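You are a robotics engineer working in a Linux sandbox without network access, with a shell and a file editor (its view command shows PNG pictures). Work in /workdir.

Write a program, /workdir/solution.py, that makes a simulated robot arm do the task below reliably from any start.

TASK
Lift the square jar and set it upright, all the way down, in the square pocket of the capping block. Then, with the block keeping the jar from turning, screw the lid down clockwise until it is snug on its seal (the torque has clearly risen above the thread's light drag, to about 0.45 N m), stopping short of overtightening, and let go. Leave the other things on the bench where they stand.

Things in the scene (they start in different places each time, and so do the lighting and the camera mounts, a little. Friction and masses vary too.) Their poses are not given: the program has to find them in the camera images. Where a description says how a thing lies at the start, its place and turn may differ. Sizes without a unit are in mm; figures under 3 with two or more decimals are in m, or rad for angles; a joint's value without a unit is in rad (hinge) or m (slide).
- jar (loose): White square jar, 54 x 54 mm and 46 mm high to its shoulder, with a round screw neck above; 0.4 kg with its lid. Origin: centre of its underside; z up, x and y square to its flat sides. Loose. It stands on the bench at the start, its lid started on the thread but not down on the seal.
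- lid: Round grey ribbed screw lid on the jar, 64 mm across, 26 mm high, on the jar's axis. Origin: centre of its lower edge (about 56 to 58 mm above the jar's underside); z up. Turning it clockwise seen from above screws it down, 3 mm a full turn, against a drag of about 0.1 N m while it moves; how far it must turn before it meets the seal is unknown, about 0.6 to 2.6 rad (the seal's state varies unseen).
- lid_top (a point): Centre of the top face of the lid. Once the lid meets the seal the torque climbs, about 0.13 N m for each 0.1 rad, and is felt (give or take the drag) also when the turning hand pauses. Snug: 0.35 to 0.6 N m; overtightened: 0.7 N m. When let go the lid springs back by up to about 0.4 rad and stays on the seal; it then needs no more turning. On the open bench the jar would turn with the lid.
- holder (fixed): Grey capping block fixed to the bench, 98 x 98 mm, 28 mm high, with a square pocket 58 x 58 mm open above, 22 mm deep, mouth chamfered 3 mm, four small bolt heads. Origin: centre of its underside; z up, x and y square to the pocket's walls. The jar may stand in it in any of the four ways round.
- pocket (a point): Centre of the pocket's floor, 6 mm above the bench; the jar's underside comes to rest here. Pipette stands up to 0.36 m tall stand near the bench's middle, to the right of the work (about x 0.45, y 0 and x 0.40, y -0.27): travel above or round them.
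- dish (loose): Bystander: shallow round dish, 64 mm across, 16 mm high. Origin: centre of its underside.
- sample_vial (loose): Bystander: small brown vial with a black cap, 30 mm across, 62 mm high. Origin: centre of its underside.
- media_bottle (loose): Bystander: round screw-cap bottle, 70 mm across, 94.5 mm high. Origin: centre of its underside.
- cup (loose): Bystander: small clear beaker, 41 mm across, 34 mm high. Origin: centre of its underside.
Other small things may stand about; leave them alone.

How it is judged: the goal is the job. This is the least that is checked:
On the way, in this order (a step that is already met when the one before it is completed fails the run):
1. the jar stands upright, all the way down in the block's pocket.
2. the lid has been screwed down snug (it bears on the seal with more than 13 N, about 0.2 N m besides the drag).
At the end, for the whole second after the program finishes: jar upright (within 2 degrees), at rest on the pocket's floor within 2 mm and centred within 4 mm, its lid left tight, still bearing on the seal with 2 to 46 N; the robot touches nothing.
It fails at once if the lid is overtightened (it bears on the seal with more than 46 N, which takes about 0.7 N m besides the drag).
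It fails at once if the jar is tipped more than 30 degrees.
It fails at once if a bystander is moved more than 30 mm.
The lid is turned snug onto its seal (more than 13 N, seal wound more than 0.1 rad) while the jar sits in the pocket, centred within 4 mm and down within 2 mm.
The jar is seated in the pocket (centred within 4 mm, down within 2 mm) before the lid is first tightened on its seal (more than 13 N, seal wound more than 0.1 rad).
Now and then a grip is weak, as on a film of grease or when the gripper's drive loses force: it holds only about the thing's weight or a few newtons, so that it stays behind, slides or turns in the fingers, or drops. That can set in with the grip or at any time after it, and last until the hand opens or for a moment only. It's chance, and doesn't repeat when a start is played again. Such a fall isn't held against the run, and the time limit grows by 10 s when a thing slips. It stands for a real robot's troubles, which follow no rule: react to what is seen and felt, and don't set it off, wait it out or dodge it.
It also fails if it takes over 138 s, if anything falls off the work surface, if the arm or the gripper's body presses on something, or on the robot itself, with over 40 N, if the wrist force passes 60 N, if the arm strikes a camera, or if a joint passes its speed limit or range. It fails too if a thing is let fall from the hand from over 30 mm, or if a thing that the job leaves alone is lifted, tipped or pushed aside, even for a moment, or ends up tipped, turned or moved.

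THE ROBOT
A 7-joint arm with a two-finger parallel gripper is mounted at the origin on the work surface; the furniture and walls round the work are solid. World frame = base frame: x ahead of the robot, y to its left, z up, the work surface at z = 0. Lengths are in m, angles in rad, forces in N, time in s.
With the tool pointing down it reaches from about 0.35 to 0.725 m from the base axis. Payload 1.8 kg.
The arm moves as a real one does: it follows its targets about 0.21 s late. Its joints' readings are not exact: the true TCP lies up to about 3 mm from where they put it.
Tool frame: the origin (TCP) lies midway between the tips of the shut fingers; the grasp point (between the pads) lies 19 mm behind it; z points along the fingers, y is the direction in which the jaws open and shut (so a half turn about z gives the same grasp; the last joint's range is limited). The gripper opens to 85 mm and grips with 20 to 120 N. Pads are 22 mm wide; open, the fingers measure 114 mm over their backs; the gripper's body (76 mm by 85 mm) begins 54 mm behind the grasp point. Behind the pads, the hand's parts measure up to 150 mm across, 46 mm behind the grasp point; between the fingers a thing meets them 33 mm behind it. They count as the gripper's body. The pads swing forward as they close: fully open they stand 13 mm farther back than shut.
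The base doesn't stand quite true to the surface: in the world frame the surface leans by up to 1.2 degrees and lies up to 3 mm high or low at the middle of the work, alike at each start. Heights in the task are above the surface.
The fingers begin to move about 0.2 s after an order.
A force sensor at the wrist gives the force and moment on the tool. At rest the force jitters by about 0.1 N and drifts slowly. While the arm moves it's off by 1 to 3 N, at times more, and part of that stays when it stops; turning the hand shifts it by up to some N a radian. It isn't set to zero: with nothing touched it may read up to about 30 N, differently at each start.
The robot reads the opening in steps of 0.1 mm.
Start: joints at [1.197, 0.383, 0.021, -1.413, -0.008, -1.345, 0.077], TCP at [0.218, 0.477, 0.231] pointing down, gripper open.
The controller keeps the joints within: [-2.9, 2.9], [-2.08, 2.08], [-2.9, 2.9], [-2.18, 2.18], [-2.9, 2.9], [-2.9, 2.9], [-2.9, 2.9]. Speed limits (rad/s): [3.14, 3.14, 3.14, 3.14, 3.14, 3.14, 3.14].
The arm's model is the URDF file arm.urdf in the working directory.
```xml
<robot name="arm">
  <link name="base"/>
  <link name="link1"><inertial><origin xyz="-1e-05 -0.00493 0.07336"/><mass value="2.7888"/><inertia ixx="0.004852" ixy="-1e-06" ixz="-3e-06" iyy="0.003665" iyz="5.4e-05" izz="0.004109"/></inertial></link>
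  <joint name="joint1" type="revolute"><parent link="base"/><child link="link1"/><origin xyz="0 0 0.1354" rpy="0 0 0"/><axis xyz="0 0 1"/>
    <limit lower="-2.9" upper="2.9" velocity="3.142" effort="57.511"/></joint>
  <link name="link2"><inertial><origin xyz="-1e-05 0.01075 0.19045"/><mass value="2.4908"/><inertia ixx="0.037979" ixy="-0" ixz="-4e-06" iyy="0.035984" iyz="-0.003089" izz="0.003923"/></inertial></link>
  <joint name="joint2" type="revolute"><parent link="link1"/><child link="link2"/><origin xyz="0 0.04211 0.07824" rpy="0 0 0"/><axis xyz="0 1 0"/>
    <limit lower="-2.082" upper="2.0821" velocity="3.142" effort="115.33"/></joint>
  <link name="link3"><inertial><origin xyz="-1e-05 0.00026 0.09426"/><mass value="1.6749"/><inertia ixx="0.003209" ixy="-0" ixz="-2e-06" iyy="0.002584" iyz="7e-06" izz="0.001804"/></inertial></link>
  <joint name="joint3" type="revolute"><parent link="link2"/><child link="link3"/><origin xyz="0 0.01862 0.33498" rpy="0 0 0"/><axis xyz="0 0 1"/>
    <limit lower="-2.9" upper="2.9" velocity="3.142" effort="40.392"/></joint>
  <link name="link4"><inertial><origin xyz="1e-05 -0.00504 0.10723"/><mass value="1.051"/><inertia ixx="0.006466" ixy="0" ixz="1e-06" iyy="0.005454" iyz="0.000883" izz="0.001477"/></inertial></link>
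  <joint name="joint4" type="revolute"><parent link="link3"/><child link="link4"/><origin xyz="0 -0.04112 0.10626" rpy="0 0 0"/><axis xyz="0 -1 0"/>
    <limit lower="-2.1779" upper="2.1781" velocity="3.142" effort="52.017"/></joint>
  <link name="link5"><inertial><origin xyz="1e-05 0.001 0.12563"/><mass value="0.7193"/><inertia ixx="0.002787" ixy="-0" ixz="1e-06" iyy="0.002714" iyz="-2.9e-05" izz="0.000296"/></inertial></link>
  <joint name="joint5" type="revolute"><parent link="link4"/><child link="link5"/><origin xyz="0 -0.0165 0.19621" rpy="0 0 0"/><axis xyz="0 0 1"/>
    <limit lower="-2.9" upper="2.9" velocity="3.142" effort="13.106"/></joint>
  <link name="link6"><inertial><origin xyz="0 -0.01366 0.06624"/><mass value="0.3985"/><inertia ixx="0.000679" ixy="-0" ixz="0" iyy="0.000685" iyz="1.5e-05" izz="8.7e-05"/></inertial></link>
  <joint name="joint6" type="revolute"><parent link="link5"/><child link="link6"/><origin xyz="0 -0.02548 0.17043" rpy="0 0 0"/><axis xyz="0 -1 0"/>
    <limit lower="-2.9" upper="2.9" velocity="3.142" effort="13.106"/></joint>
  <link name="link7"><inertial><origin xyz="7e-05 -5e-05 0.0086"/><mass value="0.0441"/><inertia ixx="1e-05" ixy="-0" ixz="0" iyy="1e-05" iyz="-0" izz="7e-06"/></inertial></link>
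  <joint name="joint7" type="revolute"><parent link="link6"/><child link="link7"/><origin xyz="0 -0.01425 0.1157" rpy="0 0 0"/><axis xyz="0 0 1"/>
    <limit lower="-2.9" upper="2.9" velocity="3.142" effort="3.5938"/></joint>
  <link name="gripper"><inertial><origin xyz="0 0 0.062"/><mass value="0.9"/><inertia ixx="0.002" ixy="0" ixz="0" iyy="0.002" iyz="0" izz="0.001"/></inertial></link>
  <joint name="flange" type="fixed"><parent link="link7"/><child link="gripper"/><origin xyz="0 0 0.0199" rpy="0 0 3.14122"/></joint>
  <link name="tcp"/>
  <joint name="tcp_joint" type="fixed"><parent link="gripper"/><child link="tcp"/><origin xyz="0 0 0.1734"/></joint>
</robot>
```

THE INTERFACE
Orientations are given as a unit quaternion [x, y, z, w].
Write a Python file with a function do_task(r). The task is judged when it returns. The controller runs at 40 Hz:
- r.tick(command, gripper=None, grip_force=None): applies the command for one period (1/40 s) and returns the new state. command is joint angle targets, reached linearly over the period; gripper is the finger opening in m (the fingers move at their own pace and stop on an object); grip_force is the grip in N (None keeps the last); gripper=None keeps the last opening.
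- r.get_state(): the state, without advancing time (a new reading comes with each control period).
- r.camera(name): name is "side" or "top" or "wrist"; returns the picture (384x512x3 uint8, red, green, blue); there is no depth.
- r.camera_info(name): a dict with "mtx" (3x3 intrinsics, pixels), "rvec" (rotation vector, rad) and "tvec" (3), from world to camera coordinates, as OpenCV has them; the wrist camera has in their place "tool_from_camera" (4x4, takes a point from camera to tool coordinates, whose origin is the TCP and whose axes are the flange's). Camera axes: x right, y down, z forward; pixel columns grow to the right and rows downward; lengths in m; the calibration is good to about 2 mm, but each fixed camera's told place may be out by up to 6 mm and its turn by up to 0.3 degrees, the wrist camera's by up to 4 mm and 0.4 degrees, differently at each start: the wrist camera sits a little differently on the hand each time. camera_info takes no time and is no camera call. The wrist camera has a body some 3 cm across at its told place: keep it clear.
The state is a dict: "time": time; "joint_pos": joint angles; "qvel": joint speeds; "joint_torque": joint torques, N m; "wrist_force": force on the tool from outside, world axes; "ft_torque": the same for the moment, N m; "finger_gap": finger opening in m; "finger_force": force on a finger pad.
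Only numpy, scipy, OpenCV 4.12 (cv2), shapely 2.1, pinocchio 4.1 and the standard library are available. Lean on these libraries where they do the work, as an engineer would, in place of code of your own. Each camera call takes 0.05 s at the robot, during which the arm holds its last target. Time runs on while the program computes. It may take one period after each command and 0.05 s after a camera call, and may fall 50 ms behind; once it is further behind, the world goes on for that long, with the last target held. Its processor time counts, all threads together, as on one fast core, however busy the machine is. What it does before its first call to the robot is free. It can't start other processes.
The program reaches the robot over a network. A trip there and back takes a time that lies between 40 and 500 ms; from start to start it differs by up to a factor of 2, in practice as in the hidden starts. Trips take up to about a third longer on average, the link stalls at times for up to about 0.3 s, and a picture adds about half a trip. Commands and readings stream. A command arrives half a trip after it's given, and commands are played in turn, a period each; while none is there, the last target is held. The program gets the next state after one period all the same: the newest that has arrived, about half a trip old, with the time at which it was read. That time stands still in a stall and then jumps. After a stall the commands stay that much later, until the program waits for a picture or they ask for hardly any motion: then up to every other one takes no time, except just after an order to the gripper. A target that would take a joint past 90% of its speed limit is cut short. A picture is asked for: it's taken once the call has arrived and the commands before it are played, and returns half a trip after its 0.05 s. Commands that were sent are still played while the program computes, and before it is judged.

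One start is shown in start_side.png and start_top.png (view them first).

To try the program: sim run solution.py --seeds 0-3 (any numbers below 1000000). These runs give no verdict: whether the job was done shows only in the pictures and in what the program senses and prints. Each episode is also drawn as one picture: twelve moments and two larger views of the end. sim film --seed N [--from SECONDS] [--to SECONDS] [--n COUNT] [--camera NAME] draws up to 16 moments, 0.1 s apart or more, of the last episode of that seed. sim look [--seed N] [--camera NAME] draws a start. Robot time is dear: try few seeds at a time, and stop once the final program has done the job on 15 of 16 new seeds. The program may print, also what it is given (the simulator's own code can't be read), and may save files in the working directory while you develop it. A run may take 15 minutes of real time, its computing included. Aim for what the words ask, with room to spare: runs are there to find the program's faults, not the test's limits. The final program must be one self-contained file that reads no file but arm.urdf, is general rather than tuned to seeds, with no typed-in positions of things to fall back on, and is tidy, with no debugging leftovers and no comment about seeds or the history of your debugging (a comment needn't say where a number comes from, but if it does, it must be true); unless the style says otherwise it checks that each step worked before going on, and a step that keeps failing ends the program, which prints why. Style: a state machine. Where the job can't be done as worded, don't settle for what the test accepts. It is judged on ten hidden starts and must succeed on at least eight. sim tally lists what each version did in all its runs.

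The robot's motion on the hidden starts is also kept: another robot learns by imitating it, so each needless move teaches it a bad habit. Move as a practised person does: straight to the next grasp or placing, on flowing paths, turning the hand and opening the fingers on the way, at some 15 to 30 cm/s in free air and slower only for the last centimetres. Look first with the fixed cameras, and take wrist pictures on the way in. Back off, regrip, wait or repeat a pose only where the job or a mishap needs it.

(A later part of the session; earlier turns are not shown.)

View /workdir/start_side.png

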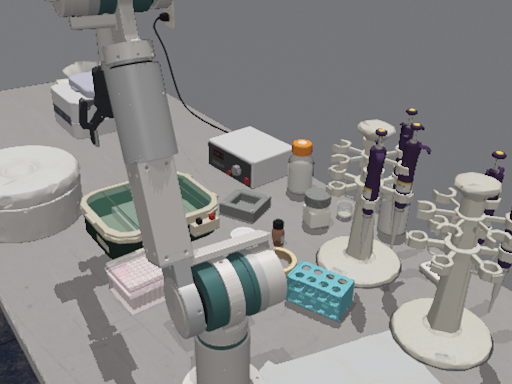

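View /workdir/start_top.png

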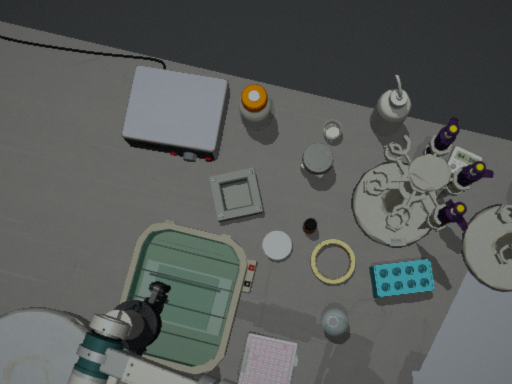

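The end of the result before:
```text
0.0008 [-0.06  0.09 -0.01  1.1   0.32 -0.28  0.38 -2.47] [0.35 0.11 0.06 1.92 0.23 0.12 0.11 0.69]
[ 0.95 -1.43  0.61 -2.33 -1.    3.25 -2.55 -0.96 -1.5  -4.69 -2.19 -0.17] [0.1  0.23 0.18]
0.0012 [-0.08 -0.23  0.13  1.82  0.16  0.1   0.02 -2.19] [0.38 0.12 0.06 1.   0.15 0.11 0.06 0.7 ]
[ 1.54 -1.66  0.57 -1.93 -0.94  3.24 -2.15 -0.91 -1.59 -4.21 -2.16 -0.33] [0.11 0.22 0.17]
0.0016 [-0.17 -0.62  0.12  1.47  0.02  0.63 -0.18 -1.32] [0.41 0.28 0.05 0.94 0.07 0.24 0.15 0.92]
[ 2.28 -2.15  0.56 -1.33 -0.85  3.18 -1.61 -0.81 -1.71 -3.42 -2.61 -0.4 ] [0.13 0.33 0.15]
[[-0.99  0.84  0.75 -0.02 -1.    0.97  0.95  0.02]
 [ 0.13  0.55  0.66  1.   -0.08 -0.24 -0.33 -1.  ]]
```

```bash
cd /workdir; python3 - <<'E'
s=open('vis.py').read()
s=s.replace("0.011, 0.002, -0.013","0.011, 0.0013, -0.013")
s=s.replace("segment((x, 1.02 * y, z - 0.0012), (x, 1.12 * y, z - 0.0012), 6)","segment((x - 0.001, 1.02 * y, z - 0.001), (x - 0.001, 1.12 * y, z - 0.001), 8)")
open('vis.py','w').write(s)
E
python3 t2.py
```

```text
0 block [600.2 194.7   0.  -19.6] jar [468.4 416.2   0.   -0. ] ['0.58 103', '0.35 12', '0.14 13'] sideoff [-18.  -4.   0.   0.] [-12.  -2.  -0.   0.] yaw side 11 top 3 0.30
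   mount [ 0.7 -2.   2.9]
1 block [461.6 281.4  -0.   17.8] jar [537.5 157.    0.   -0. ] ['0.57 69', '0.34 13', '0.13 2'] sideoff [  4. -14.   0.   0.] [  2. -14.   0.  -0.] yaw side -41 top -43 0.28
   mount [0.4 1.6 2.1]
2 block [506.3 172.8   0.  -16.5] jar [545.6 302.3   0.   -0. ] ['0.56 61', '0.21 28', '0.21 17'] sideoff [ 2. 10.  0.  0.] [4. 8. 0. 0.] yaw side 17 top 19 0.27
   mount [ 1.8 -1.9  0.7]
   mount [ 1.9 -2.   0.3] B [501.8 166.9  -1.2 -16.4] 0.94 J [540.5 297.    0.4   1. ] 0.85 [540.6 296.9   0.3  10.1] 0.77 y 29/24 0.10
   mount [ 1.6 -1.2  0.6] B [499.3 170.5  -1.5 -16.5] 0.90 J [539.2 300.5   1.2  25. ] 0.90 [539.2 300.    0.2  21.1] 0.86 y 50/32 0.09
   mount [ 1.6 -1.5  0.7] B [499.8 170.4  -1.8 -16.7] 0.92 J [538.8 298.8  -0.5  17. ] 0.97 [539.2 299.   -1.1  15.7] 0.89 y 37/19 0.09
   mount [ 1.7 -2.1  0.9] B [499.7 169.3  -1.4 -16.3] 0.91 J [538.6 296.4   0.   11. ] 0.93 [538.6 296.4   0.1  13.8] 0.69 y 20/12 0.09
3 block [500.9 298.2  -0.    3.4] jar [566.1 177.3  -0.    0. ] ['0.70 76', '0.39 7', '0.31 31'] sideoff [0. 2. 0. 0.] [ 0.  0.  0. -0.] yaw side 43 top 41 0.27
   mount [-1.7 -1.2  3.5]
   mount [-1.7 -0.9  3.3] B [500.9 297.8  -1.8   2.9] 0.89 J [564.8 177.6  -1.   39. ] 0.91 [565.2 176.2  -2.8  40.2] 0.93 y 58/44 0.08
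   mount [-1.7 -0.9  3.4] B [500.6 298.6  -1.5   2.9] 0.92 J [565.  178.2  -1.7  41. ] 0.84 [564.3 177.2  -3.7  41.8] 0.87 y 61/28 0.08
   mount [-1.8 -0.9  3. ] B [499.9 300.1  -1.5   3.2] 0.86 J [568.  176.6  -6.  -43. ] 0.90 [565.5 178.9  -2.6 -45.4] 0.83 y 55/34 0.08
   mount [-1.8 -0.9  3.7] B [499.4 301.2  -1.2   3. ] 0.86 J [564.3 180.8  -1.9  43. ] 0.87 [563.3 179.7  -3.5  42.2] 0.85 y 73/37 0.08
4 block [482.5 157.   -0.  -17. ] jar [510.9 318.1   0.   -0. ] ['0.55 91', '0.38 10', '0.35 16'] sideoff [ 0. -4.  0.  0.] [ 0. -4.  0.  0.] yaw side -45 top -41 0.27
   mount [-2.2 -0.4 -1.7]
   mount [-2.  -0.9 -1.6] B [488.8 152.3  -0.7 -16.7] 0.96 J [516.7 313.8  -0.1 -21. ] 0.91 [516.5 313.7  -0.3 -31.2] 0.75 y 28/25 0.08
   mount [-1.9 -0.9 -1.5] B [488.6 152.2  -1.4 -16.7] 0.98 J [516.6 313.9  -0.8  37. ] 0.89 [516.4 313.8  -1.2  44.7] 0.85 y 52/43 0.08
   mount [-2.  -0.9 -1.5] B [488.8 152.8  -2.3 -16.7] 0.94 J [515.8 314.   -1.7 -43. ] 0.90 [515.7 313.9  -1.5 -41.6] 0.86 y 35/18 0.08
   mount [-2.  -0.9 -1.4] B [487.6 153.5  -1.8 -16.9] 0.94 J [516.  312.1   1.3 -43. ] 0.88 [514.7 315.6  -2.8 -42.8] 0.85 y 51/32 0.09
5 block [454.6 338.4  -0.   -9.1] jar [624.2 171.4   0.    0. ] ['0.54 49', '0.53 43', '0.44 15'] sideoff [4. 6. 0. 0.] [4. 2. 0. 0.] yaw side 25 top 23 0.27
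   mount [-4.3 -1.7 -0.5]
   mount [-4.1 -2.1 -0.3] B [454.9 335.6  -0.9  -8.8] 0.91 J [625.3 169.4  -4.1  27. ] 0.90 [625.1 170.   -3.4  24. ] 0.89 y 50/22 0.08
   mount [-4.1 -1.7 -0.5] B [459.7 333.5   2.2  -9.2] 0.95 J [626.7 167.4  -0.9  25. ] 0.89 [626.5 167.3  -1.2  24.6] 0.94 y 52/36 0.07
   mount [-3.9 -2.5 -0.1] B [454.9 335.6  -1.5  -8.5] 0.92 J [624.2 171.4   0.   25. ] 0.00 [625.1 171.4  -2.6  24.2] 0.99 y 56/26 0.07
   mount [-4.  -2.4 -0.1] B [454.8 335.4  -0.8  -8.6] 0.91 J [626.1 170.   -4.3  25. ] 0.76 [626.8 168.1  -6.9  25.4] 0.90 y 51/19 0.09
6 block [479.7 196.4   0.   -4.8] jar [482.5 400.9  -0.    0. ] ['0.66 88', '0.53 16', '0.31 1'] sideoff [8. 8. 0. 0.] [12. 10.  0. -0.] yaw side 43 top -35 0.27
   mount [-1.5 -2.   4.5]
7 block [468.6 342.6   0.  -10.7] jar [502.1 218.3   0.    0. ] ['0.57 100', '0.40 16', '0.28 38'] sideoff [-2.  6.  0.  0.] [-4.  6.  0.  0.] yaw side 23 top 29 0.28
   mount [-1.5  0.6  2.2]
```

```bash
cd /workdir; python3 - <<'E'
s=open('vis.py').read()
head='''"""Set the square jar in the capping block's pocket and screw its lid down snug.

One grip on the lid serves for the whole job. The fixed cameras find the things, a wrist picture
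on the way to the jar and one over the pocket refine them, and the seating and the tightening go
by feel. `Job` is the state machine.
"""
'''
s=head+s.replace("from dataclasses import dataclass\n","from collections import Counter, deque\n")
s=s.replace('''QUARTER = np.pi / 2
''','''THREAD_LEAD = 0.003 / (2 * np.pi)  # m/rad
SEAL_STIFFNESS = 1.3  # N m/rad

# The hand. Its yaw is the heading of the tool's x axis, the side that the camera is on.
PERIOD = 1 / 40
OPEN = 0.085
GRIP_HEIGHT = 0.052  # TCP above the jar's underside
CARRY_GRIP = 30.0  # N; light, so that a jar that jams slides up in the fingers
TURN_GRIP = 60.0
FIRST_YAW, LAST_YAW = np.radians([165, -20])  # a sweep that keeps the camera off the stands
CARRY_HEIGHT = BLOCK_TOP + 0.014  # of the jar's underside
SNUG_TORQUE = 0.46  # N m

QUARTER = np.pi / 2
''')
s=s.replace('''        return found

''','''        return found

    def find_bottle(self):
        """The place of the media bottle's orange cap, the one thing as high as the hand's knuckles."""
        hsv = cv2.cvtColor(self.plan(0.125).astype(np.uint8), cv2.COLOR_RGB2HSV)
        orange = cv2.inRange(hsv, (8, 170, 80), (25, 255, 255)).astype(np.float32) / 255
        share, x, y = self.best(self.disc_mean(orange, 0.027))
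        return Point(x, y) if share > 0.3 else None

''')
s+='''

# --------------------------------------------------------------------------
# The arm
# --------------------------------------------------------------------------

def timed_path(corners, speed, end_speed, slow_length, acceleration=0.7):
    """One pose per period along the rounded-off corners, slower on the last stretch."""
    degree = min(len(corners) - 1, 2)
    knots = np.r_[[0] * degree, np.linspace(0, 1, len(corners) - degree + 1), [1] * degree]
    path = BSpline(knots, np.array(corners), degree)(np.linspace(0, 1, 400))
    steps = np.linalg.norm(np.diff(path, axis=0) * (1, 1, 1, 0.15), axis=1) + 1e-9
    done = np.cumsum(steps) - steps / 2
    left = steps.sum() - done
    braking = end_speed ** 2 + 2 * acceleration * np.maximum(left - slow_length, 0)
    pace = np.sqrt(np.minimum(2 * acceleration * np.minimum(done, left), braking))
    times = np.r_[0, np.cumsum(steps / np.minimum(pace, speed))]
    ticks = np.arange(-2 * PERIOD, times[-1] + 3 * PERIOD, PERIOD)
    poses = np.column_stack([np.interp(ticks, times, column) for column in path.T])
    return np.vstack([gaussian_filter1d(poses, 1.5, axis=0, mode="nearest"), path[-1]])


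class Arm:
    """Moves the downward-pointing hand and keeps the latest readings."""

    MOVED_JOINTS = [0, 1, 3, 4, 5, 6]

    def __init__(self, robot):
        self.robot = robot
        self.model = pin.buildModelFromUrdf("arm.urdf")
        self.data = self.model.createData()
        self.tcp = self.model.getFrameId("tcp")
        self.state = robot.get_state()
        self.history = deque([self.state], maxlen=80)
        self.joints = np.array(self.state["joint_pos"])
        self.target = self.pose()
        self.mount = None
        self.idle_torques = []

    def frame(self, joints):
        pin.framesForwardKinematics(self.model, self.data, np.asarray(joints))
        return self.data.oMf[self.tcp].homogeneous

    def pose(self):
        """The hand's measured pose."""
        frame = self.frame(self.state["joint_pos"])
        yaw = QUARTER + np.arctan2(-frame[0, 0], frame[1, 0])
        return np.r_[frame[:3, 3], yaw]

    def recent(self, key, count):
        return np.array([state[key] for state in list(self.history)[-count:]])

    def upward_force(self, count=3):
        return self.recent("wrist_force", count)[:, 2].mean()

    def holds_lid(self):
        return abs(self.state["finger_gap"] - 2 * LID_RADIUS) < 0.006

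    def step(self, pose, gripper=None, force=None):
        wanted = rot_z(pose[3]) @ np.diag([1.0, -1.0, -1.0])
        joints = self.joints.copy()
        for _ in range(3):
            frame = self.frame(joints)
            error = np.r_[pose[:3] - frame[:3, 3], pin.log3(wanted @ frame[:3, :3].T)]
            jacobian = pin.computeFrameJacobian(self.model, self.data, joints, self.tcp,
                                                pin.LOCAL_WORLD_ALIGNED)
            joints[self.MOVED_JOINTS] += np.linalg.solve(jacobian[:, self.MOVED_JOINTS], error)
        if np.any(np.abs(joints) > self.model.upperPositionLimit - 0.02):
            raise Abort(f"the pose {np.round(pose, 3)} is out of reach")
        self.joints, self.target = joints, np.array(pose)
        self.state = self.robot.tick(joints, gripper, force)
        self.history.append(self.state)

    def move(self, *corners, speed=0.28, end_speed=0.06, slow_length=0.0, stop=lambda: False):
        """Flow along the corners; False if `stop` ended the move early."""
        for pose in timed_path([self.target, *corners], speed, end_speed, slow_length):
            self.step(pose)
            rate = self.state["qvel"][6]
            if abs(rate) > 0.2:
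                self.idle_torques.append(np.sign(rate) * self.state["joint_torque"][6])
            if stop():
                return False
        return True

    def wait(self, done, limit):
        for _ in range(round(limit / PERIOD)):
            if done():
                return True
            self.step(self.target)
        return done()

    def arrived(self, within=0.002):
        return np.linalg.norm((self.pose() - self.target) * (1, 1, 1, 0.1)) < within

    def grip(self, force):
        """Close the fingers; True if they come to rest on the lid."""
        def at_rest():
            gaps = self.recent("finger_gap", 4)
            return (gaps[-1] < 0.072 and np.ptp(gaps) < 0.0003
                    and np.ptp(self.recent("time", 4)) > 0.05)
        self.step(self.target, 0.0, force)
        return self.wait(at_rest, 3.0) and self.holds_lid()

    def release(self):
        self.step(self.target, OPEN)
        if not self.wait(lambda: self.state["finger_gap"] > 0.072, 3.0):
            raise Abort("the fingers do not open")

    def fixed_view(self, name):
        return fixed_view(self.robot.camera(name), self.robot.camera_info(name))

    def wrist_view(self):
        """A wrist picture with the hand masked out, and the hand's pose when it was taken."""
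        self.wait(lambda: False, 0.25)  # the arm's lag
        image, info = self.robot.camera("wrist"), self.robot.camera_info("wrist")
        self.state = self.robot.get_state()
        if self.mount is None:
            self.mount = calibrated_mount(image, info, self.state["finger_gap"])
        if self.mount is None:
            return None, self.pose()
        view = View(image, info["mtx"], self.frame(self.state["joint_pos"]) @ self.mount)
        black = cv2.erode((image.max(2) < 25).astype(np.uint8), np.ones((5, 5)))
        view.hidden |= cv2.dilate(black, np.ones((11, 11)))
        return view, self.pose()


# --------------------------------------------------------------------------
# The job
# --------------------------------------------------------------------------

def raised(pose, height):
    return pose + (0, 0, height, 0)


def at_height(pose, z):
    return np.r_[pose[:2], z, pose[3]]


class Job:
    """State machine: each state does a step, checks it and returns the next state."""

    TRIES = 4

    def __init__(self, robot):
        self.arm = Arm(robot)
        self.home = self.arm.target.copy()
        self.block = self.jar = self.bottle = None
        self.yaw_votes = 0.0
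        self.held = None  # the jar's pose relative to the hand's
        self.hanging_force = 0.0
        self.setbacks = Counter()

    def run(self):
        state = self.survey
        while state:
            state = state()

    def retry(self, why, state):
        print(f"{self.arm.state['time']:.1f} s: {why}")
        self.setbacks[why] += 1
        if self.setbacks[why] >= self.TRIES:
            raise Abort(f"{why}, {self.TRIES} times")
        return state

    def note_held(self, jar, hand):
        self.held = np.r_[(jar - hand)[:3] @ rot_z(hand[3]), jar[3] - hand[3]]

    def jar_in(self, hand):
        return np.r_[placed(self.held[:3], hand), hand[3] + self.held[3]]

    def hand_over_pocket(self, height, yaw):
        """The hand's pose that has the held jar on the pocket's axis, `height` above the bench."""
        return np.r_[self.block[:3] + height * UP - rot_z(yaw) @ self.held[:3], yaw]

    def squared_yaw(self, near):
        """The hand's yaw nearest to `near` that has the held jar square with the pocket."""
        return near + wrap_quarter(self.block[3] - self.held[3] - near)

    def crowding(self, place, yaw):
        """By how much the open hand at this place comes too near the bottle."""
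        if self.bottle is None:
            return 0.0
        span = 0.06 * rot_z(yaw)[:2, 1]
        return max(0.062 - LineString([place[:2] - span, place[:2] + span]).distance(self.bottle), 0)

    def plan_yaws(self):
        """Yaws for picking and placing: little turning, clear of the bottle, room left to screw."""
        def cost(pick, place):
            return (abs(pick - self.arm.target[3]) + 1.2 * abs(place - pick)
                    + 2.5 * (FIRST_YAW - place) + 300 * self.crowding(self.jar, pick))
        twist = (self.block[3] - self.jar[3]) % QUARTER
        options = [(place - twist - k * QUARTER, place)
                   for place in FIRST_YAW - np.radians(np.arange(0, 50, 2)) for k in (-1, 0, 1)]
        return min((o for o in options if LAST_YAW <= o[0] <= FIRST_YAW), key=lambda o: cost(*o))

    def survey(self):
        """Find the block, the jar and the bottle with the fixed cameras."""
        top, side = self.arm.fixed_view("top"), self.arm.fixed_view("side")
        bench = BenchMap(top)
        self.block, self.bottle = bench.find_block(), bench.find_bottle()
        disparity = side.support(block_edges, self.block, 0.024, 0.002)[1] - self.block
        sightings = []
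        for score, jar in bench.find_lids(self.block):
            support, from_side = side.support(lid_edges, jar + disparity, 0.008, 0.002)
            sightings.append((score + support / 200, jar, from_side))
        score, jar, from_side = max(sightings, key=lambda s: s[0])
        if score < 0.4:
            return self.retry("the fixed cameras do not show the jar", self.survey)
        self.jar, _ = top.fit(lid_edges, jar, (0.004, 0.004, 1e-4, 1e-3), (1.5, 1.0))
        self.yaw_votes = yaw_support(side, from_side, 0.003) + yaw_support(top, self.jar, 0.001) / 2
        self.jar[3] = YAWS[self.yaw_votes.argmax()]
        return self.approach

    def stand_back(self):
        """Take the arm out of the fixed cameras' way."""
        self.arm.move(at_height(self.arm.target, self.home[2]), self.home)
        return self.survey

    def approach(self):
        """Come in towards the jar and measure it from where the wrist camera sees its body."""
        yaw, _ = self.plan_yaws()
        lookout = np.r_[self.jar[:2] + 0.06 * rot_z(yaw)[:2, 0], 0.17, yaw]
        climb = [at_height(self.arm.target, lookout[2])] if self.arm.target[2] < 0.15 else []
        self.arm.move(*climb, lookout)
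        view, _ = self.arm.wrist_view()
        if view is None:
            return self.retry("the wrist camera does not show the fingers", self.stand_back)
        jar, share = view.fit(lid_edges, view.support(lid_edges, self.jar, 0.021, 0.0015)[1],
                              (0.004, 0.004, 0.002, 0.02))
        if share < 0.55:
            return self.retry("the jar is not where it was expected", self.stand_back)
        jar[3] = YAWS[(self.yaw_votes + yaw_support(view, jar, 0.001)).argmax()]
        self.block[:3] += jar[:3] - self.jar[:3]
        self.jar = jar
        return self.pick

    def pick(self):
        """Swoop down on the lid and grip it."""
        grasp = np.r_[self.jar[:3] + GRIP_HEIGHT * UP, self.plan_yaws()[0]]
        self.arm.move(raised(grasp, 0.07), raised(grasp, 0.02), grasp, end_speed=0.1, slow_length=0.02)
        if not self.arm.grip(CARRY_GRIP):
            self.arm.release()
            return self.retry("the fingers missed the lid", self.approach)
        self.note_held(self.jar, self.arm.pose())
        self.held[1] = 0.0  # the jaws centre the lid
        return self.carry

    def carry(self):
        """Lift the jar and bring it, squared up, just over the pocket."""
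        over = self.hand_over_pocket(CARRY_HEIGHT, self.squared_yaw(self.plan_yaws()[1]))
        level = max(over[2], self.arm.target[2]) + 0.012
        lifted = at_height(self.arm.target, level)
        if not self.arm.move(raised(lifted, -0.012), lifted + 0.1 * (raised(over, 0.012) - lifted),
                             over, stop=lambda: not self.arm.holds_lid()):
            return self.retry("the jar slipped out of the fingers", self.recover)
        return self.align

    def align(self):
        """Measure the held jar and the pocket in one wrist picture."""
        view, hand = self.arm.wrist_view()
        if not self.arm.holds_lid():
            return self.retry("the jar slipped out of the fingers", self.recover)
        jar, lid_share = view.fit(lid_edges, view.support(lid_edges, self.jar_in(hand), 0.004)[1],
                                  (0.003, 0.003, 0.002, 0.02))
        jar, _ = view.fit(jar_edges, jar, (0.001, 0.001, 0.001, 0.05))
        view.hide(placed(np.vstack([circle(LID_RADIUS + 0.002, z * UP, 24)[:, :3]
                                    for z in (LID_BOTTOM, LID_TOP)]
                                   + [(JAR_HALF + 0.001) * (out + along) + z * UP
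                                      for out, along in SIDES for z in (0, JAR_SHOULDER)]), jar))
        block, block_share = view.fit(block_edges, view.support(block_edges, self.block, 0.006)[1],
                                      (0.003, 0.003, 0.002, 0.01))
        print("DBG align", (jar - self.jar_in(hand)) * U, lid_share, (block - self.block) * U, block_share, block * U)
        self.note_held(jar, hand)
        self.block = block
        return self.insert

    def recover(self):
        self.arm.release()
        return self.stand_back

    def insert(self):
        """Lower the jar until the pocket's floor bears it."""
        arm = self.arm
        arm.wait(lambda: False, 0.1)
        self.hanging_force = arm.upward_force()
        seat = self.hand_over_pocket(POCKET_FLOOR, self.squared_yaw(arm.target[3]))

        def pressing(force):
            return arm.upward_force() - self.hanging_force > force

        arm.move(at_height(seat, arm.target[2] - 0.002), raised(seat, 0.024), raised(seat, 0.002),
                 speed=0.05, end_speed=0.02, slow_length=0.004, stop=lambda: pressing(10))
        while not pressing(6) and arm.target[2] > seat[2] - 0.006:
            arm.step(raised(arm.target, -0.004 * PERIOD))
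        print("DBG seat", arm.state["time"], (arm.pose() - seat) * U, (arm.target - seat) * U, self.held * U)
        if arm.pose()[2] > seat[2] + 0.004:
            arm.move(self.hand_over_pocket(CARRY_HEIGHT, seat[3]))
            return self.retry("the jar caught on the pocket's mouth", self.align)
        return self.tighten

    def tighten(self):
        arm = self.arm
        friction = np.median(arm.idle_torques)
        yaw, rate = arm.target[3], 0.0
        height = self.jar_in(arm.pose())[2] - self.block[2]
        arm.step(arm.target, 0.0, TURN_GRIP)
        print("DBG friction", friction, len(arm.idle_torques), np.std(arm.idle_torques))
        for _ in range(600):
            torque = arm.recent("joint_torque", 3)[:, 6].mean() - friction
            if torque > SNUG_TORQUE - 0.02:
                break
            limit = max(arm.pose()[3] - (SNUG_TORQUE + 0.03 - torque) / SEAL_STIFFNESS, LAST_YAW)
            rate = np.clip((yaw - limit) / 0.1, 0, min(rate + 2 * PERIOD, 0.7))
            yaw -= rate * PERIOD
            push = arm.upward_force() - self.hanging_force
            height += (np.clip(0.0001 * (push - 6), -0.001, 0.002) - THREAD_LEAD * rate) * PERIOD
            arm.step(self.hand_over_pocket(height, yaw))
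        arm.wait(lambda: False, 0.8)
        return self.let_go

    def let_go(self):
        self.arm.release()
        self.arm.move(raised(self.arm.target, 0.07))
        return None


def do_task(r):
    try:
        Job(r).run()
    except Abort as why:
        print(f"Stopped: {why}")
'''
open('solution.py','w').write(s)
E
cat > tail.py <<'E'

import pickle
U=np.array([1e3,1e3,1e3,57.3]); np.set_printoptions(precision=1,suppress=True,linewidth=200)
class Rec:
    def __init__(s,r): s.r=r; s.log=[]; s.pics=[]; s.ev=[]; s.job=None; s.name=''
    def get_state(s): return s.r.get_state()
    def camera_info(s,n): return s.r.camera_info(n)
    def camera(s,n):
        im=s.r.camera(n); s.pics.append((n,im,s.r.camera_info(n),s.r.get_state(),s.name)); return im
    def tick(s,q,g=None,f=None):
        g,f=s.hook(g,f)
        st=s.r.tick(q,g,f); s.log.append((s.name,s.job.arm.target.copy(),g,st)); return st
    def hook(s,g,f): return g,f
def _run(self):
    R=self.arm.robot; R.job=self; state=self.survey
    while state:
        R.name=state.__name__; t=self.arm.state['time']; state=state()
        c=lambda x:None if x is None else np.array(x)
        R.ev.append(dict(name=R.name,t=t,npic=len(R.pics),jar=c(self.jar),block=c(self.block),held=c(self.held),mount=self.arm.mount))
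Job.run=_run; _do=do_task
def do_task(r):
    R=Rec(r)
    try: _do(R)
    finally:
        print(' '.join('%s@%.1f'%(e['name'],e['t']) for e in R.ev))
        n='data/tmp_%08.6f.pkl'%abs(r.camera_info('top')['tvec'][0]); print(n); pickle.dump((R.log,R.pics,R.ev),open(n,'wb'))
E
cat > go.sh <<'E'
cat solution.py tail.py $2 > dev.py; sim run dev.py --seeds $1 > run.log
awk '/^seed [0-9]+:/{s=$2; sub(":","",s)} /data\/tmp_/{print "mv",$1,"data/r" s ".pkl"}' run.log | sh; grep -v -e data/tmp -e printed: run.log
E
cat > lg.py <<'E'
import sys,pickle,numpy as np,probe2
np.set_printoptions(precision=1,suppress=True,linewidth=220,floatmode='fixed')
log,pics,ev=pickle.load(open(f'data/r{sys.argv[1]}.pkl','rb'))
for n,x,g,s in log[::int(sys.argv[2])]:
    if n not in sys.argv[3:]: continue
    T=probe2.fk(s['joint_pos']); print(n[:4],'%.2f'%s['time'],'z %.1f'%(x[2]*1e3),(T[:3,3]-x[:3])*1e3,'%.3f %.3f'%(x[3],np.arctan2(T[1,0],T[0,0])),s['wrist_force'],'Mz %.3f j7 %.3f gap %.1f ff %.0f'%(s['ft_torque'][2],s['joint_torque'][6],s['finger_gap']*1e3,s['finger_force']))
E
bash go.sh 2; python3 lg.py 2 4 pick carry insert tighten let_go
```

```text
seed 2: ran (20.25 s, 0.45 s of it while the program computed)
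  peaks (forces smoothed over 0.04 s; joint_speed as a share of its limit): {'wrist_N': 13.99, 'joint_speed': 0.5}
    DBG align [ 2.9 -0.8 -1.3 -5.3] 0.8709677419354839 [-0.8 -0.3 -0.7  0.1] 0.9447852760736196 [498.9 172.1  -1.3 -16.3]
    DBG seat 10.75 [ 0.6 -0.4 -0.9 -0. ] [ 0.   0.  -4.3  0. ] [ -2.8   0.  -54.2 -96.8]
    DBG friction 0.10692394330315139 100 0.006213212239248662
    survey@0.0 approach@0.0 pick@3.7 carry@5.7 align@7.1 insert@7.8 tighten@10.8 let_go@17.3
seed 2 drawn, picture: /workdir/pics/film_13_2.png
1 run
pick 3.78 z 169.9 [-1.7  2.3  0.0] 1.893 1.899 [-0.6  0.3 -5.9] Mz -0.006 j7 -0.086 gap 85.4 ff 0
pick 3.88 z 167.9 [-1.3  3.4  2.0] 1.896 1.896 [-0.4  0.2 -5.9] Mz 0.003 j7 -0.068 gap 85.4 ff 0
pick 3.94 z 161.6 [-2.6 10.1  8.3] 1.905 1.895 [ 0.4  0.3 -5.9] Mz -0.002 j7 -0.038 gap 85.4 ff 0
pick 4.08 z 150.5 [-5.4 22.3 19.4] 1.919 1.895 [-0.0 -0.1 -6.2] Mz 0.010 j7 0.019 gap 85.4 ff 0
pick 4.13 z 133.6 [-8.6 37.8 36.2] 1.939 1.895 [-0.2 -0.1 -6.0] Mz 0.002 j7 0.008 gap 85.4 ff 0
pick 4.23 z 111.8 [-11.4  52.0  58.0] 1.957 1.895 [-0.7  0.1 -5.9] Mz 0.007 j7 -0.104 gap 85.4 ff 0
pick 4.35 z 90.5 [-10.0  54.2  75.9] 1.963 1.900 [-0.4  0.4 -6.3] Mz -0.003 j7 -0.099 gap 85.4 ff 0
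pick 4.46 z 75.0 [-9.0 45.8 81.5] 1.963 1.911 [-0.7  1.4 -6.0] Mz 0.002 j7 -0.101 gap 85.4 ff 0
pick 4.58 z 64.3 [-5.4 30.5 77.7] 1.963 1.927 [-0.5  0.4 -5.7] Mz 0.007 j7 -0.106 gap 85.4 ff 0
pick 4.67 z 55.4 [-2.4 17.9 72.5] 1.963 1.940 [-0.1 -0.0 -5.4] Mz -0.005 j7 -0.097 gap 85.4 ff 0
pick 4.73 z 51.7 [-0.6  9.6 67.1] 1.963 1.947 [ 1.5 -0.8 -4.1] Mz 0.001 j7 -0.097 gap 85.4 ff 0
pick 4.73 z 51.4 [-0.6  9.6 67.3] 1.963 1.947 [ 1.5 -0.8 -4.1] Mz 0.001 j7 -0.097 gap 85.4 ff 0
pick 4.97 z 51.4 [ 1.8 -3.1 30.1] 1.963 1.955 [-0.9 -0.5 -8.1] Mz 0.000 j7 -0.092 gap 85.4 ff 0
pick 5.08 z 51.4 [ 1.0 -1.9 18.4] 1.963 1.958 [ 0.0  0.2 -7.8] Mz 0.002 j7 -0.098 gap 85.4 ff 0
pick 5.17 z 51.4 [ 0.3 -0.2 11.3] 1.963 1.961 [-0.5  0.5 -6.8] Mz -0.002 j7 -0.108 gap 85.4 ff 0
pick 5.28 z 51.4 [ 0.8 -1.4  5.5] 1.963 1.961 [ 0.2 -0.0 -6.3] Mz 0.003 j7 -0.106 gap 85.4 ff 0
pick 5.38 z 51.4 [ 0.5 -1.1  2.3] 1.963 1.962 [-0.5  0.7 -6.7] Mz 0.005 j7 -0.096 gap 85.4 ff 0
pick 5.49 z 51.4 [-0.0  0.1  0.9] 1.963 1.962 [-0.6  0.7 -6.4] Mz 0.003 j7 -0.101 gap 77.6 ff 0
pick 5.55 z 51.4 [ 0.2 -0.2  0.6] 1.963 1.963 [-0.4 -0.1 -6.4] Mz 0.005 j7 -0.104 gap 69.7 ff 0
pick 5.65 z 51.4 [ 0.8 -0.0  0.7] 1.963 1.963 [-0.1  1.3  1.3] Mz 0.005 j7 -0.109 gap 63.0 ff 37
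carr 5.69 z 51.8 [ 0.7 -0.0  0.4] 1.963 1.963 [ 0.1  0.8 -1.3] Mz -0.007 j7 -0.099 gap 63.0 ff 36
carr 5.89 z 56.2 [ 0.7 -0.0 -4.0] 1.963 1.963 [ 0.2  0.4 -1.6] Mz 0.000 j7 -0.109 gap 63.0 ff 36
carr 5.97 z 67.4 [  0.8   0.3 -15.2] 1.965 1.963 [ 0.1  0.3 -2.1] Mz -0.006 j7 -0.107 gap 63.0 ff 36
carr 6.07 z 85.3 [  1.4   2.1 -33.1] 1.978 1.963 [ 0.2  0.5 -0.9] Mz -0.003 j7 -0.099 gap 63.0 ff 36
carr 6.18 z 100.6 [  4.4  12.1 -48.4] 2.049 1.963 [ 0.2  0.5 -0.8] Mz -0.004 j7 -0.120 gap 63.0 ff 36
carr 6.28 z 102.1 [  9.9  30.4 -49.9] 2.178 1.963 [ 1.0  0.8 -1.3] Mz -0.004 j7 -0.106 gap 63.0 ff 36
carr 6.39 z 101.3 [  8.8  48.0 -47.7] 2.311 1.960 [ -0.9   0.6 -14.0] Mz -0.007 j7 -0.096 gap 63.0 ff 35
carr 6.49 z 100.0 [ 14.2  66.9 -32.7] 2.444 1.975 [  0.2   0.5 -10.3] Mz -0.005 j7 -0.100 gap 63.0 ff 35
carr 6.56 z 98.4 [ 22.7  84.7 -18.2] 2.577 1.998 [  2.8   1.5 -10.0] Mz -0.001 j7 -0.107 gap 63.0 ff 35
carr 6.66 z 96.8 [27.8 92.6 -2.8] 2.699 2.069 [  0.5   0.7 -10.5] Mz -0.001 j7 -0.118 gap 63.0 ff 35
carr 6.73 z 95.6 [28.1 93.3  2.6] 2.791 2.148 [  1.6   1.2 -10.6] Mz 0.001 j7 -0.100 gap 63.0 ff 35
carr 6.83 z 94.7 [25.4 83.9  4.9] 2.850 2.267 [ 0.9  0.8 -9.6] Mz 0.010 j7 -0.114 gap 63.0 ff 35
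carr 6.98 z 94.4 [18.7 59.5  4.6] 2.876 2.464 [ 0.3  0.1 -9.2] Mz 0.013 j7 -0.107 gap 63.0 ff 35
carr 7.08 z 94.3 [12.9 41.3  3.6] 2.880 2.596 [-0.9  1.5 -9.6] Mz 0.013 j7 -0.113 gap 63.0 ff 35
inse 7.87 z 94.3 [-1.1  3.0 -0.2] 2.880 2.882 [ -2.8   1.9 -10.4] Mz 0.019 j7 -0.099 gap 63.0 ff 35
inse 7.97 z 94.3 [-0.2  1.2  0.1] 2.880 2.882 [-1.5  0.9 -9.8] Mz 0.025 j7 -0.108 gap 63.0 ff 35
inse 8.12 z 93.9 [0.3 1.5 0.5] 2.895 2.882 [-1.2  1.4 -9.6] Mz 0.023 j7 -0.098 gap 63.0 ff 35
inse 8.22 z 92.9 [1.3 1.7 1.3] 2.926 2.882 [ -1.8   1.5 -10.3] Mz 0.025 j7 -0.086 gap 63.0 ff 35
inse 8.33 z 91.1 [2.9 0.2 3.2] 2.955 2.881 [ -1.6   1.1 -10.4] Mz 0.028 j7 -0.070 gap 63.0 ff 35
inse 8.43 z 87.4 [ 3.7 -0.1  6.8] 2.973 2.880 [ -1.3   1.2 -10.1] Mz 0.028 j7 -0.087 gap 63.0 ff 35
inse 8.51 z 82.5 [ 3.7 -0.1 11.7] 2.974 2.882 [ -1.6   1.2 -10.6] Mz 0.023 j7 -0.101 gap 63.0 ff 35
inse 8.61 z 77.5 [ 3.4 -0.3 16.5] 2.974 2.892 [ -1.4   0.9 -10.8] Mz 0.031 j7 -0.098 gap 63.0 ff 35
inse 8.72 z 72.5 [ 2.5 -0.5 20.7] 2.974 2.915 [ -1.4   1.3 -10.9] Mz 0.031 j7 -0.107 gap 63.0 ff 35
inse 8.80 z 67.6 [ 1.9 -1.0 24.4] 2.974 2.936 [-1.3  1.0 -9.9] Mz 0.025 j7 -0.103 gap 63.0 ff 35
inse 8.90 z 64.3 [ 1.2 -0.9 25.9] 2.974 2.955 [ -1.3   1.7 -10.3] Mz 0.025 j7 -0.103 gap 63.0 ff 35
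inse 9.02 z 62.2 [ 1.2 -0.4 24.7] 2.974 2.967 [-2.2  1.3 -9.7] Mz 0.031 j7 -0.095 gap 63.0 ff 35
inse 9.12 z 61.0 [ 0.6 -0.2 20.6] 2.974 2.971 [-1.6  1.4 -9.7] Mz 0.033 j7 -0.103 gap 63.0 ff 35
inse 9.22 z 60.7 [ 0.4 -0.1 14.8] 2.974 2.973 [ -1.0   1.2 -11.7] Mz 0.031 j7 -0.098 gap 63.0 ff 35
inse 9.32 z 60.3 [ 0.3 -0.1  9.9] 2.974 2.974 [ -1.1   1.4 -10.4] Mz 0.035 j7 -0.104 gap 63.0 ff 35
inse 9.41 z 59.9 [ 0.3 -0.1  7.0] 2.974 2.974 [ -1.7   1.8 -10.1] Mz 0.022 j7 -0.104 gap 63.0 ff 35
inse 9.46 z 59.5 [ 0.2 -0.1  5.8] 2.974 2.973 [-1.1  1.4 -9.7] Mz 0.018 j7 -0.106 gap 63.0 ff 35
inse 9.56 z 59.1 [0.2 0.1 3.9] 2.974 2.972 [ -1.5   0.9 -10.2] Mz 0.032 j7 -0.108 gap 63.0 ff 35
inse 9.62 z 58.7 [ 0.3 -0.0  3.4] 2.974 2.972 [ -1.8   1.3 -10.4] Mz 0.026 j7 -0.103 gap 63.0 ff 35
inse 9.80 z 58.3 [ 0.2 -0.2  2.4] 2.974 2.973 [ -1.4   1.3 -10.0] Mz 0.029 j7 -0.102 gap 63.0 ff 35
inse 9.89 z 57.9 [ 0.2 -0.2  2.3] 2.974 2.973 [ -1.6   1.5 -10.4] Mz 0.028 j7 -0.108 gap 63.0 ff 35
inse 10.02 z 57.5 [ 0.2 -0.1  2.3] 2.974 2.972 [ -1.7   1.3 -10.3] Mz 0.027 j7 -0.104 gap 63.0 ff 35
inse 10.12 z 57.1 [ 0.2 -0.1  2.3] 2.974 2.973 [ -1.5   1.1 -10.2] Mz 0.017 j7 -0.116 gap 63.0 ff 35
inse 10.21 z 56.7 [ 0.2 -0.1  2.3] 2.974 2.973 [ -1.7   1.2 -10.4] Mz 0.021 j7 -0.112 gap 63.0 ff 35
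inse 10.33 z 56.3 [ 0.2 -0.1  2.2] 2.974 2.972 [ -1.5   1.3 -10.4] Mz 0.025 j7 -0.100 gap 63.0 ff 35
inse 10.43 z 55.9 [ 0.3 -0.2  2.4] 2.974 2.972 [-1.7  1.2 -9.4] Mz 0.029 j7 -0.116 gap 63.0 ff 35
inse 10.53 z 55.5 [ 0.4 -0.2  2.7] 2.974 2.973 [-1.7  1.2 -8.5] Mz 0.027 j7 -0.099 gap 63.0 ff 35
inse 10.62 z 55.1 [ 0.5 -0.4  3.0] 2.974 2.974 [-1.5  1.2 -6.5] Mz 0.032 j7 -0.105 gap 63.0 ff 36
inse 10.72 z 54.7 [ 0.6 -0.4  3.3] 2.974 2.974 [-2.0  1.3 -4.0] Mz 0.023 j7 -0.104 gap 63.0 ff 36
tigh 10.82 z 58.1 [ 0.6 -0.5 -0.1] 2.971 2.974 [-3.1  0.8 -0.6] Mz 0.022 j7 -0.103 gap 63.0 ff 36
tigh 10.93 z 58.1 [ 0.6 -0.5 -0.1] 2.948 2.974 [-4.2  0.6  1.9] Mz 0.024 j7 -0.100 gap 63.0 ff 36
tigh 11.03 z 58.1 [ 0.6 -0.6 -0.2] 2.906 2.974 [-4.5  0.6  3.7] Mz 0.028 j7 -0.105 gap 63.0 ff 37
tigh 11.10 z 58.2 [ 0.6 -0.8 -0.3] 2.843 2.974 [-5.0  0.6  4.7] Mz 0.031 j7 -0.097 gap 63.0 ff 37
tigh 11.17 z 58.3 [ 1.0 -0.9 -0.2] 2.773 2.974 [-5.0  1.2  7.8] Mz 0.026 j7 -0.100 gap 62.5 ff 64
tigh 11.32 z 58.3 [ 0.8 -1.0 -0.3] 2.703 2.974 [-4.3  1.3  7.2] Mz 0.038 j7 0.104 gap 62.5 ff 64
tigh 11.39 z 58.4 [ 0.8 -1.2 -0.3] 2.638 2.974 [-3.4  1.5  6.0] Mz 0.051 j7 0.123 gap 62.5 ff 64
tigh 11.52 z 58.5 [ 0.8 -1.6 -0.4] 2.626 2.940 [-1.8  1.3  4.1] Mz 0.145 j7 0.222 gap 62.5 ff 64
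tigh 11.62 z 58.6 [ 0.8 -1.7 -0.5] 2.626 2.887 [-0.9  1.8  3.2] Mz 0.169 j7 0.259 gap 62.5 ff 64
tigh 11.72 z 58.7 [ 0.9 -1.8 -0.6] 2.619 2.826 [-1.2  1.7  3.9] Mz 0.167 j7 0.271 gap 62.5 ff 64
tigh 11.82 z 58.7 [ 1.1 -2.1 -0.7] 2.591 2.765 [-0.7  0.5  3.1] Mz 0.167 j7 0.259 gap 62.5 ff 64
tigh 11.92 z 58.8 [ 1.2 -2.3 -0.7] 2.544 2.704 [-0.8  0.9  2.3] Mz 0.150 j7 0.247 gap 62.5 ff 63
tigh 11.96 z 58.8 [ 1.1 -2.4 -0.8] 2.478 2.686 [-0.7  0.9  2.4] Mz 0.144 j7 0.238 gap 62.5 ff 63
tigh 12.12 z 58.9 [ 1.1 -2.4 -0.8] 2.423 2.648 [-0.3  0.7  0.9] Mz 0.132 j7 0.230 gap 62.5 ff 63
tigh 12.20 z 58.9 [ 1.0 -2.5 -0.9] 2.380 2.631 [-0.4  0.4  1.4] Mz 0.136 j7 0.242 gap 62.5 ff 63
tigh 12.33 z 58.9 [ 1.0 -2.4 -0.9] 2.355 2.590 [0.1 0.5 0.8] Mz 0.150 j7 0.252 gap 62.5 ff 63
tigh 12.40 z 59.0 [ 1.1 -2.7 -0.9] 2.319 2.558 [-0.3  0.7  0.2] Mz 0.143 j7 0.232 gap 62.5 ff 64
tigh 12.46 z 59.0 [ 1.4 -3.2 -1.0] 2.288 2.525 [ 0.4 -0.4 -0.5] Mz 0.152 j7 0.236 gap 62.4 ff 64
tigh 12.62 z 59.0 [ 1.4 -3.1 -1.0] 2.251 2.439 [-0.1 -0.2 -1.8] Mz 0.156 j7 0.248 gap 62.4 ff 64
tigh 12.72 z 59.0 [ 1.3 -3.1 -1.0] 2.199 2.403 [ 1.7  0.2 -2.2] Mz 0.142 j7 0.253 gap 62.4 ff 64
tigh 12.82 z 59.0 [ 1.0 -3.0 -0.8] 2.143 2.369 [ 1.5  1.1 -4.9] Mz 0.149 j7 0.250 gap 62.4 ff 65
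tigh 12.87 z 59.0 [ 0.9 -3.1 -0.8] 2.106 2.355 [ 1.3  1.6 -5.3] Mz 0.139 j7 0.245 gap 62.4 ff 65
tigh 12.95 z 59.0 [ 0.9 -3.0 -0.8] 2.084 2.327 [ 2.0  0.4 -6.2] Mz 0.141 j7 0.234 gap 62.4 ff 65
tigh 13.13 z 58.9 [ 0.9 -3.0 -0.7] 2.053 2.262 [ 1.6  1.0 -6.3] Mz 0.150 j7 0.263 gap 62.4 ff 65
tigh 13.22 z 58.9 [ 0.8 -3.0 -0.7] 2.004 2.218 [ 1.7  0.7 -6.7] Mz 0.144 j7 0.267 gap 62.4 ff 65
tigh 13.32 z 58.8 [ 0.8 -2.9 -0.7] 1.958 2.170 [ 2.1  1.0 -6.7] Mz 0.137 j7 0.259 gap 62.4 ff 65
tigh 13.42 z 58.8 [ 0.7 -2.9 -0.7] 1.913 2.134 [ 1.5  0.1 -6.5] Mz 0.127 j7 0.244 gap 62.4 ff 65
tigh 13.53 z 58.7 [ 0.7 -2.9 -0.6] 1.869 2.101 [ 2.0  0.7 -6.3] Mz 0.133 j7 0.242 gap 62.4 ff 65
tigh 13.57 z 58.7 [ 0.7 -3.0 -0.6] 1.834 2.084 [ 1.6  0.3 -6.8] Mz 0.135 j7 0.247 gap 62.4 ff 65
tigh 13.64 z 58.7 [ 0.6 -2.9 -0.6] 1.816 2.059 [ 2.5  0.3 -6.1] Mz 0.138 j7 0.258 gap 62.4 ff 65
tigh 13.79 z 58.6 [ 0.7 -2.9 -0.6] 1.790 1.994 [ 1.9 -0.4 -6.2] Mz 0.137 j7 0.259 gap 62.4 ff 65
tigh 13.90 z 58.6 [ 0.7 -2.9 -0.6] 1.746 1.946 [ 2.2  0.4 -5.5] Mz 0.143 j7 0.248 gap 62.4 ff 65
tigh 14.02 z 58.6 [ 0.6 -2.8 -0.6] 1.687 1.895 [ 1.3 -0.7 -6.1] Mz 0.130 j7 0.247 gap 62.4 ff 65
tigh 14.12 z 58.5 [ 0.6 -2.8 -0.5] 1.634 1.861 [ 2.2  0.2 -5.9] Mz 0.127 j7 0.241 gap 62.4 ff 65
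tigh 14.20 z 58.5 [ 0.5 -2.8 -0.5] 1.594 1.835 [ 2.2 -0.4 -6.7] Mz 0.123 j7 0.246 gap 62.4 ff 65
tigh 14.28 z 58.4 [ 0.4 -2.7 -0.4] 1.563 1.811 [ 2.5 -0.4 -8.0] Mz 0.122 j7 0.240 gap 62.4 ff 65
tigh 14.38 z 58.4 [ 0.4 -2.7 -0.4] 1.536 1.776 [ 2.7 -1.0 -8.0] Mz 0.131 j7 0.258 gap 62.4 ff 65
tigh 14.53 z 58.3 [ 0.5 -2.7 -0.3] 1.503 1.708 [ 1.5 -1.0 -8.0] Mz 0.139 j7 0.267 gap 62.4 ff 65
tigh 14.62 z 58.3 [ 0.4 -2.6 -0.3] 1.450 1.658 [ 2.1 -0.7 -7.0] Mz 0.135 j7 0.248 gap 62.4 ff 65
tigh 14.70 z 58.2 [ 0.4 -2.6 -0.3] 1.402 1.626 [ 2.5 -1.2 -7.0] Mz 0.120 j7 0.250 gap 62.4 ff 65
tigh 14.82 z 58.2 [ 0.3 -2.6 -0.2] 1.357 1.582 [ 1.8 -1.5 -7.3] Mz 0.114 j7 0.248 gap 62.4 ff 65
tigh 14.93 z 58.1 [ 0.3 -2.6 -0.2] 1.314 1.551 [ 1.3 -1.2 -7.1] Mz 0.113 j7 0.248 gap 62.4 ff 65
tigh 14.99 z 58.1 [ 0.3 -2.5 -0.2] 1.279 1.528 [ 1.5 -1.5 -6.8] Mz 0.127 j7 0.246 gap 62.4 ff 65
tigh 15.03 z 58.1 [ 0.3 -2.5 -0.2] 1.264 1.511 [ 1.6 -1.9 -6.6] Mz 0.127 j7 0.249 gap 62.4 ff 65
tigh 15.21 z 58.0 [ 0.4 -2.5 -0.2] 1.241 1.432 [ 2.3 -0.9 -7.0] Mz 0.126 j7 0.255 gap 62.4 ff 65
tigh 15.32 z 58.0 [ 0.4 -2.5 -0.1] 1.197 1.379 [ 1.6 -1.1 -5.7] Mz 0.126 j7 0.258 gap 62.4 ff 65
tigh 15.37 z 57.9 [ 0.3 -2.4 -0.1] 1.139 1.361 [ 1.7 -1.1 -5.9] Mz 0.124 j7 0.257 gap 62.4 ff 65
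tigh 15.47 z 57.9 [ 0.3 -2.5 -0.1] 1.105 1.322 [ 1.5 -2.0 -5.5] Mz 0.150 j7 0.294 gap 62.4 ff 65
tigh 15.58 z 57.9 [ 0.3 -2.4 -0.1] 1.080 1.288 [ 1.4 -1.8 -6.4] Mz 0.166 j7 0.310 gap 62.4 ff 65
tigh 15.72 z 57.9 [ 0.3 -2.5 -0.0] 1.066 1.252 [ 2.1 -2.6 -6.9] Mz 0.206 j7 0.359 gap 62.4 ff 65
tigh 15.82 z 57.8 [ 0.4 -2.5  0.0] 1.060 1.214 [ 1.3 -2.0 -6.4] Mz 0.260 j7 0.411 gap 62.4 ff 65
tigh 15.89 z 57.8 [ 0.5 -2.5  0.0] 1.059 1.180 [ 1.8 -2.4 -6.2] Mz 0.284 j7 0.438 gap 62.4 ff 65
tigh 15.98 z 57.8 [ 0.5 -2.6  0.0] 1.051 1.144 [ 1.6 -3.2 -6.4] Mz 0.308 j7 0.476 gap 62.4 ff 65
tigh 16.12 z 57.8 [ 0.6 -2.6  0.1] 1.044 1.101 [ 1.1 -3.2 -6.7] Mz 0.337 j7 0.505 gap 62.4 ff 65
tigh 16.23 z 57.7 [ 0.6 -2.6  0.1] 1.031 1.080 [ 1.9 -4.5 -6.4] Mz 0.358 j7 0.524 gap 62.4 ff 65
tigh 16.32 z 57.7 [ 0.6 -2.6  0.1] 1.023 1.070 [ 1.9 -4.3 -6.7] Mz 0.370 j7 0.527 gap 62.4 ff 65
tigh 16.43 z 57.7 [ 0.6 -2.5  0.2] 1.020 1.060 [ 2.0 -4.2 -7.3] Mz 0.377 j7 0.549 gap 62.4 ff 65
tigh 16.52 z 57.7 [ 0.6 -2.6  0.2] 1.019 1.051 [ 1.9 -4.6 -7.6] Mz 0.385 j7 0.550 gap 62.4 ff 65
tigh 16.61 z 57.7 [ 0.6 -2.6  0.2] 1.019 1.043 [ 1.5 -4.0 -7.7] Mz 0.400 j7 0.558 gap 62.4 ff 65
tigh 16.72 z 57.7 [ 0.6 -2.6  0.2] 1.019 1.032 [ 1.7 -4.6 -7.8] Mz 0.408 j7 0.580 gap 62.4 ff 65
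tigh 16.79 z 57.7 [ 0.6 -2.6  0.2] 1.019 1.025 [ 1.7 -4.8 -8.0] Mz 0.400 j7 0.580 gap 62.4 ff 65
tigh 16.79 z 57.7 [ 0.6 -2.6  0.2] 1.019 1.025 [ 1.7 -4.8 -8.0] Mz 0.400 j7 0.580 gap 62.4 ff 65
tigh 17.01 z 57.7 [ 0.6 -2.6  0.2] 1.019 1.017 [ 1.8 -4.5 -8.1] Mz 0.414 j7 0.592 gap 62.4 ff 66
tigh 17.11 z 57.7 [ 0.6 -2.6  0.2] 1.019 1.017 [ 1.3 -5.3 -7.8] Mz 0.388 j7 0.559 gap 62.4 ff 66
tigh 17.19 z 57.7 [ 0.6 -2.5  0.2] 1.019 1.017 [ 1.2 -5.9 -7.3] Mz 0.369 j7 0.537 gap 62.4 ff 66
let_ 17.32 z 57.7 [ 0.6 -2.5  0.2] 1.019 1.018 [ 1.5 -6.1 -7.2] Mz 0.342 j7 0.505 gap 62.4 ff 66
let_ 17.41 z 57.7 [ 0.6 -2.4  0.2] 1.019 1.018 [ 1.4 -6.2 -7.1] Mz 0.343 j7 0.512 gap 62.4 ff 66
let_ 17.52 z 57.7 [ 0.6 -2.4  0.2] 1.019 1.019 [ 1.6 -6.8 -7.1] Mz 0.341 j7 0.501 gap 62.4 ff 66
let_ 17.60 z 57.7 [ 0.6 -2.4  0.2] 1.019 1.019 [ 1.8 -6.8 -6.8] Mz 0.334 j7 0.508 gap 62.4 ff 66
let_ 17.70 z 57.7 [ 0.6 -2.4  0.2] 1.019 1.019 [ 1.7 -6.8 -7.2] Mz 0.336 j7 0.496 gap 62.4 ff 66
let_ 17.81 z 57.7 [-0.7  2.7 -0.2] 1.019 1.002 [ 3.4 -1.9 -6.8] Mz -0.023 j7 0.080 gap 68.2 ff 1
let_ 17.89 z 57.8 [-4.3 12.7 -1.3] 1.019 0.999 [ 2.3 -2.2 -8.9] Mz -0.029 j7 -0.118 gap 79.5 ff 1
let_ 18.01 z 60.5 [-6.8 15.8 -4.1] 1.019 1.008 [-0.1 -2.7 -7.0] Mz -0.024 j7 -0.108 gap 85.0 ff 0
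let_ 18.12 z 69.7 [ -5.0  14.5 -13.2] 1.019 1.019 [ 0.8 -1.1 -6.8] Mz -0.007 j7 -0.003 gap 85.0 ff 0
let_ 18.22 z 85.9 [ -4.9  14.1 -29.3] 1.019 1.019 [ 1.0 -1.6 -6.4] Mz 0.015 j7 -0.024 gap 85.0 ff 1
let_ 18.32 z 105.2 [ -4.8  14.1 -48.6] 1.019 1.019 [ 1.1 -1.6 -6.3] Mz 0.009 j7 -0.023 gap 85.0 ff 1
let_ 18.43 z 119.2 [ -4.7  13.2 -62.6] 1.019 1.022 [ 0.9 -1.1 -6.7] Mz 0.007 j7 0.140 gap 85.0 ff 0
let_ 18.53 z 126.3 [ -5.4  10.8 -67.5] 1.019 1.024 [-0.3 -1.1 -8.7] Mz -0.022 j7 0.109 gap 85.0 ff 0
let_ 18.54 z 127.6 [ -5.4  10.6 -68.4] 1.019 1.024 [-0.5 -1.2 -8.2] Mz -0.028 j7 0.097 gap 85.0 ff 0
```

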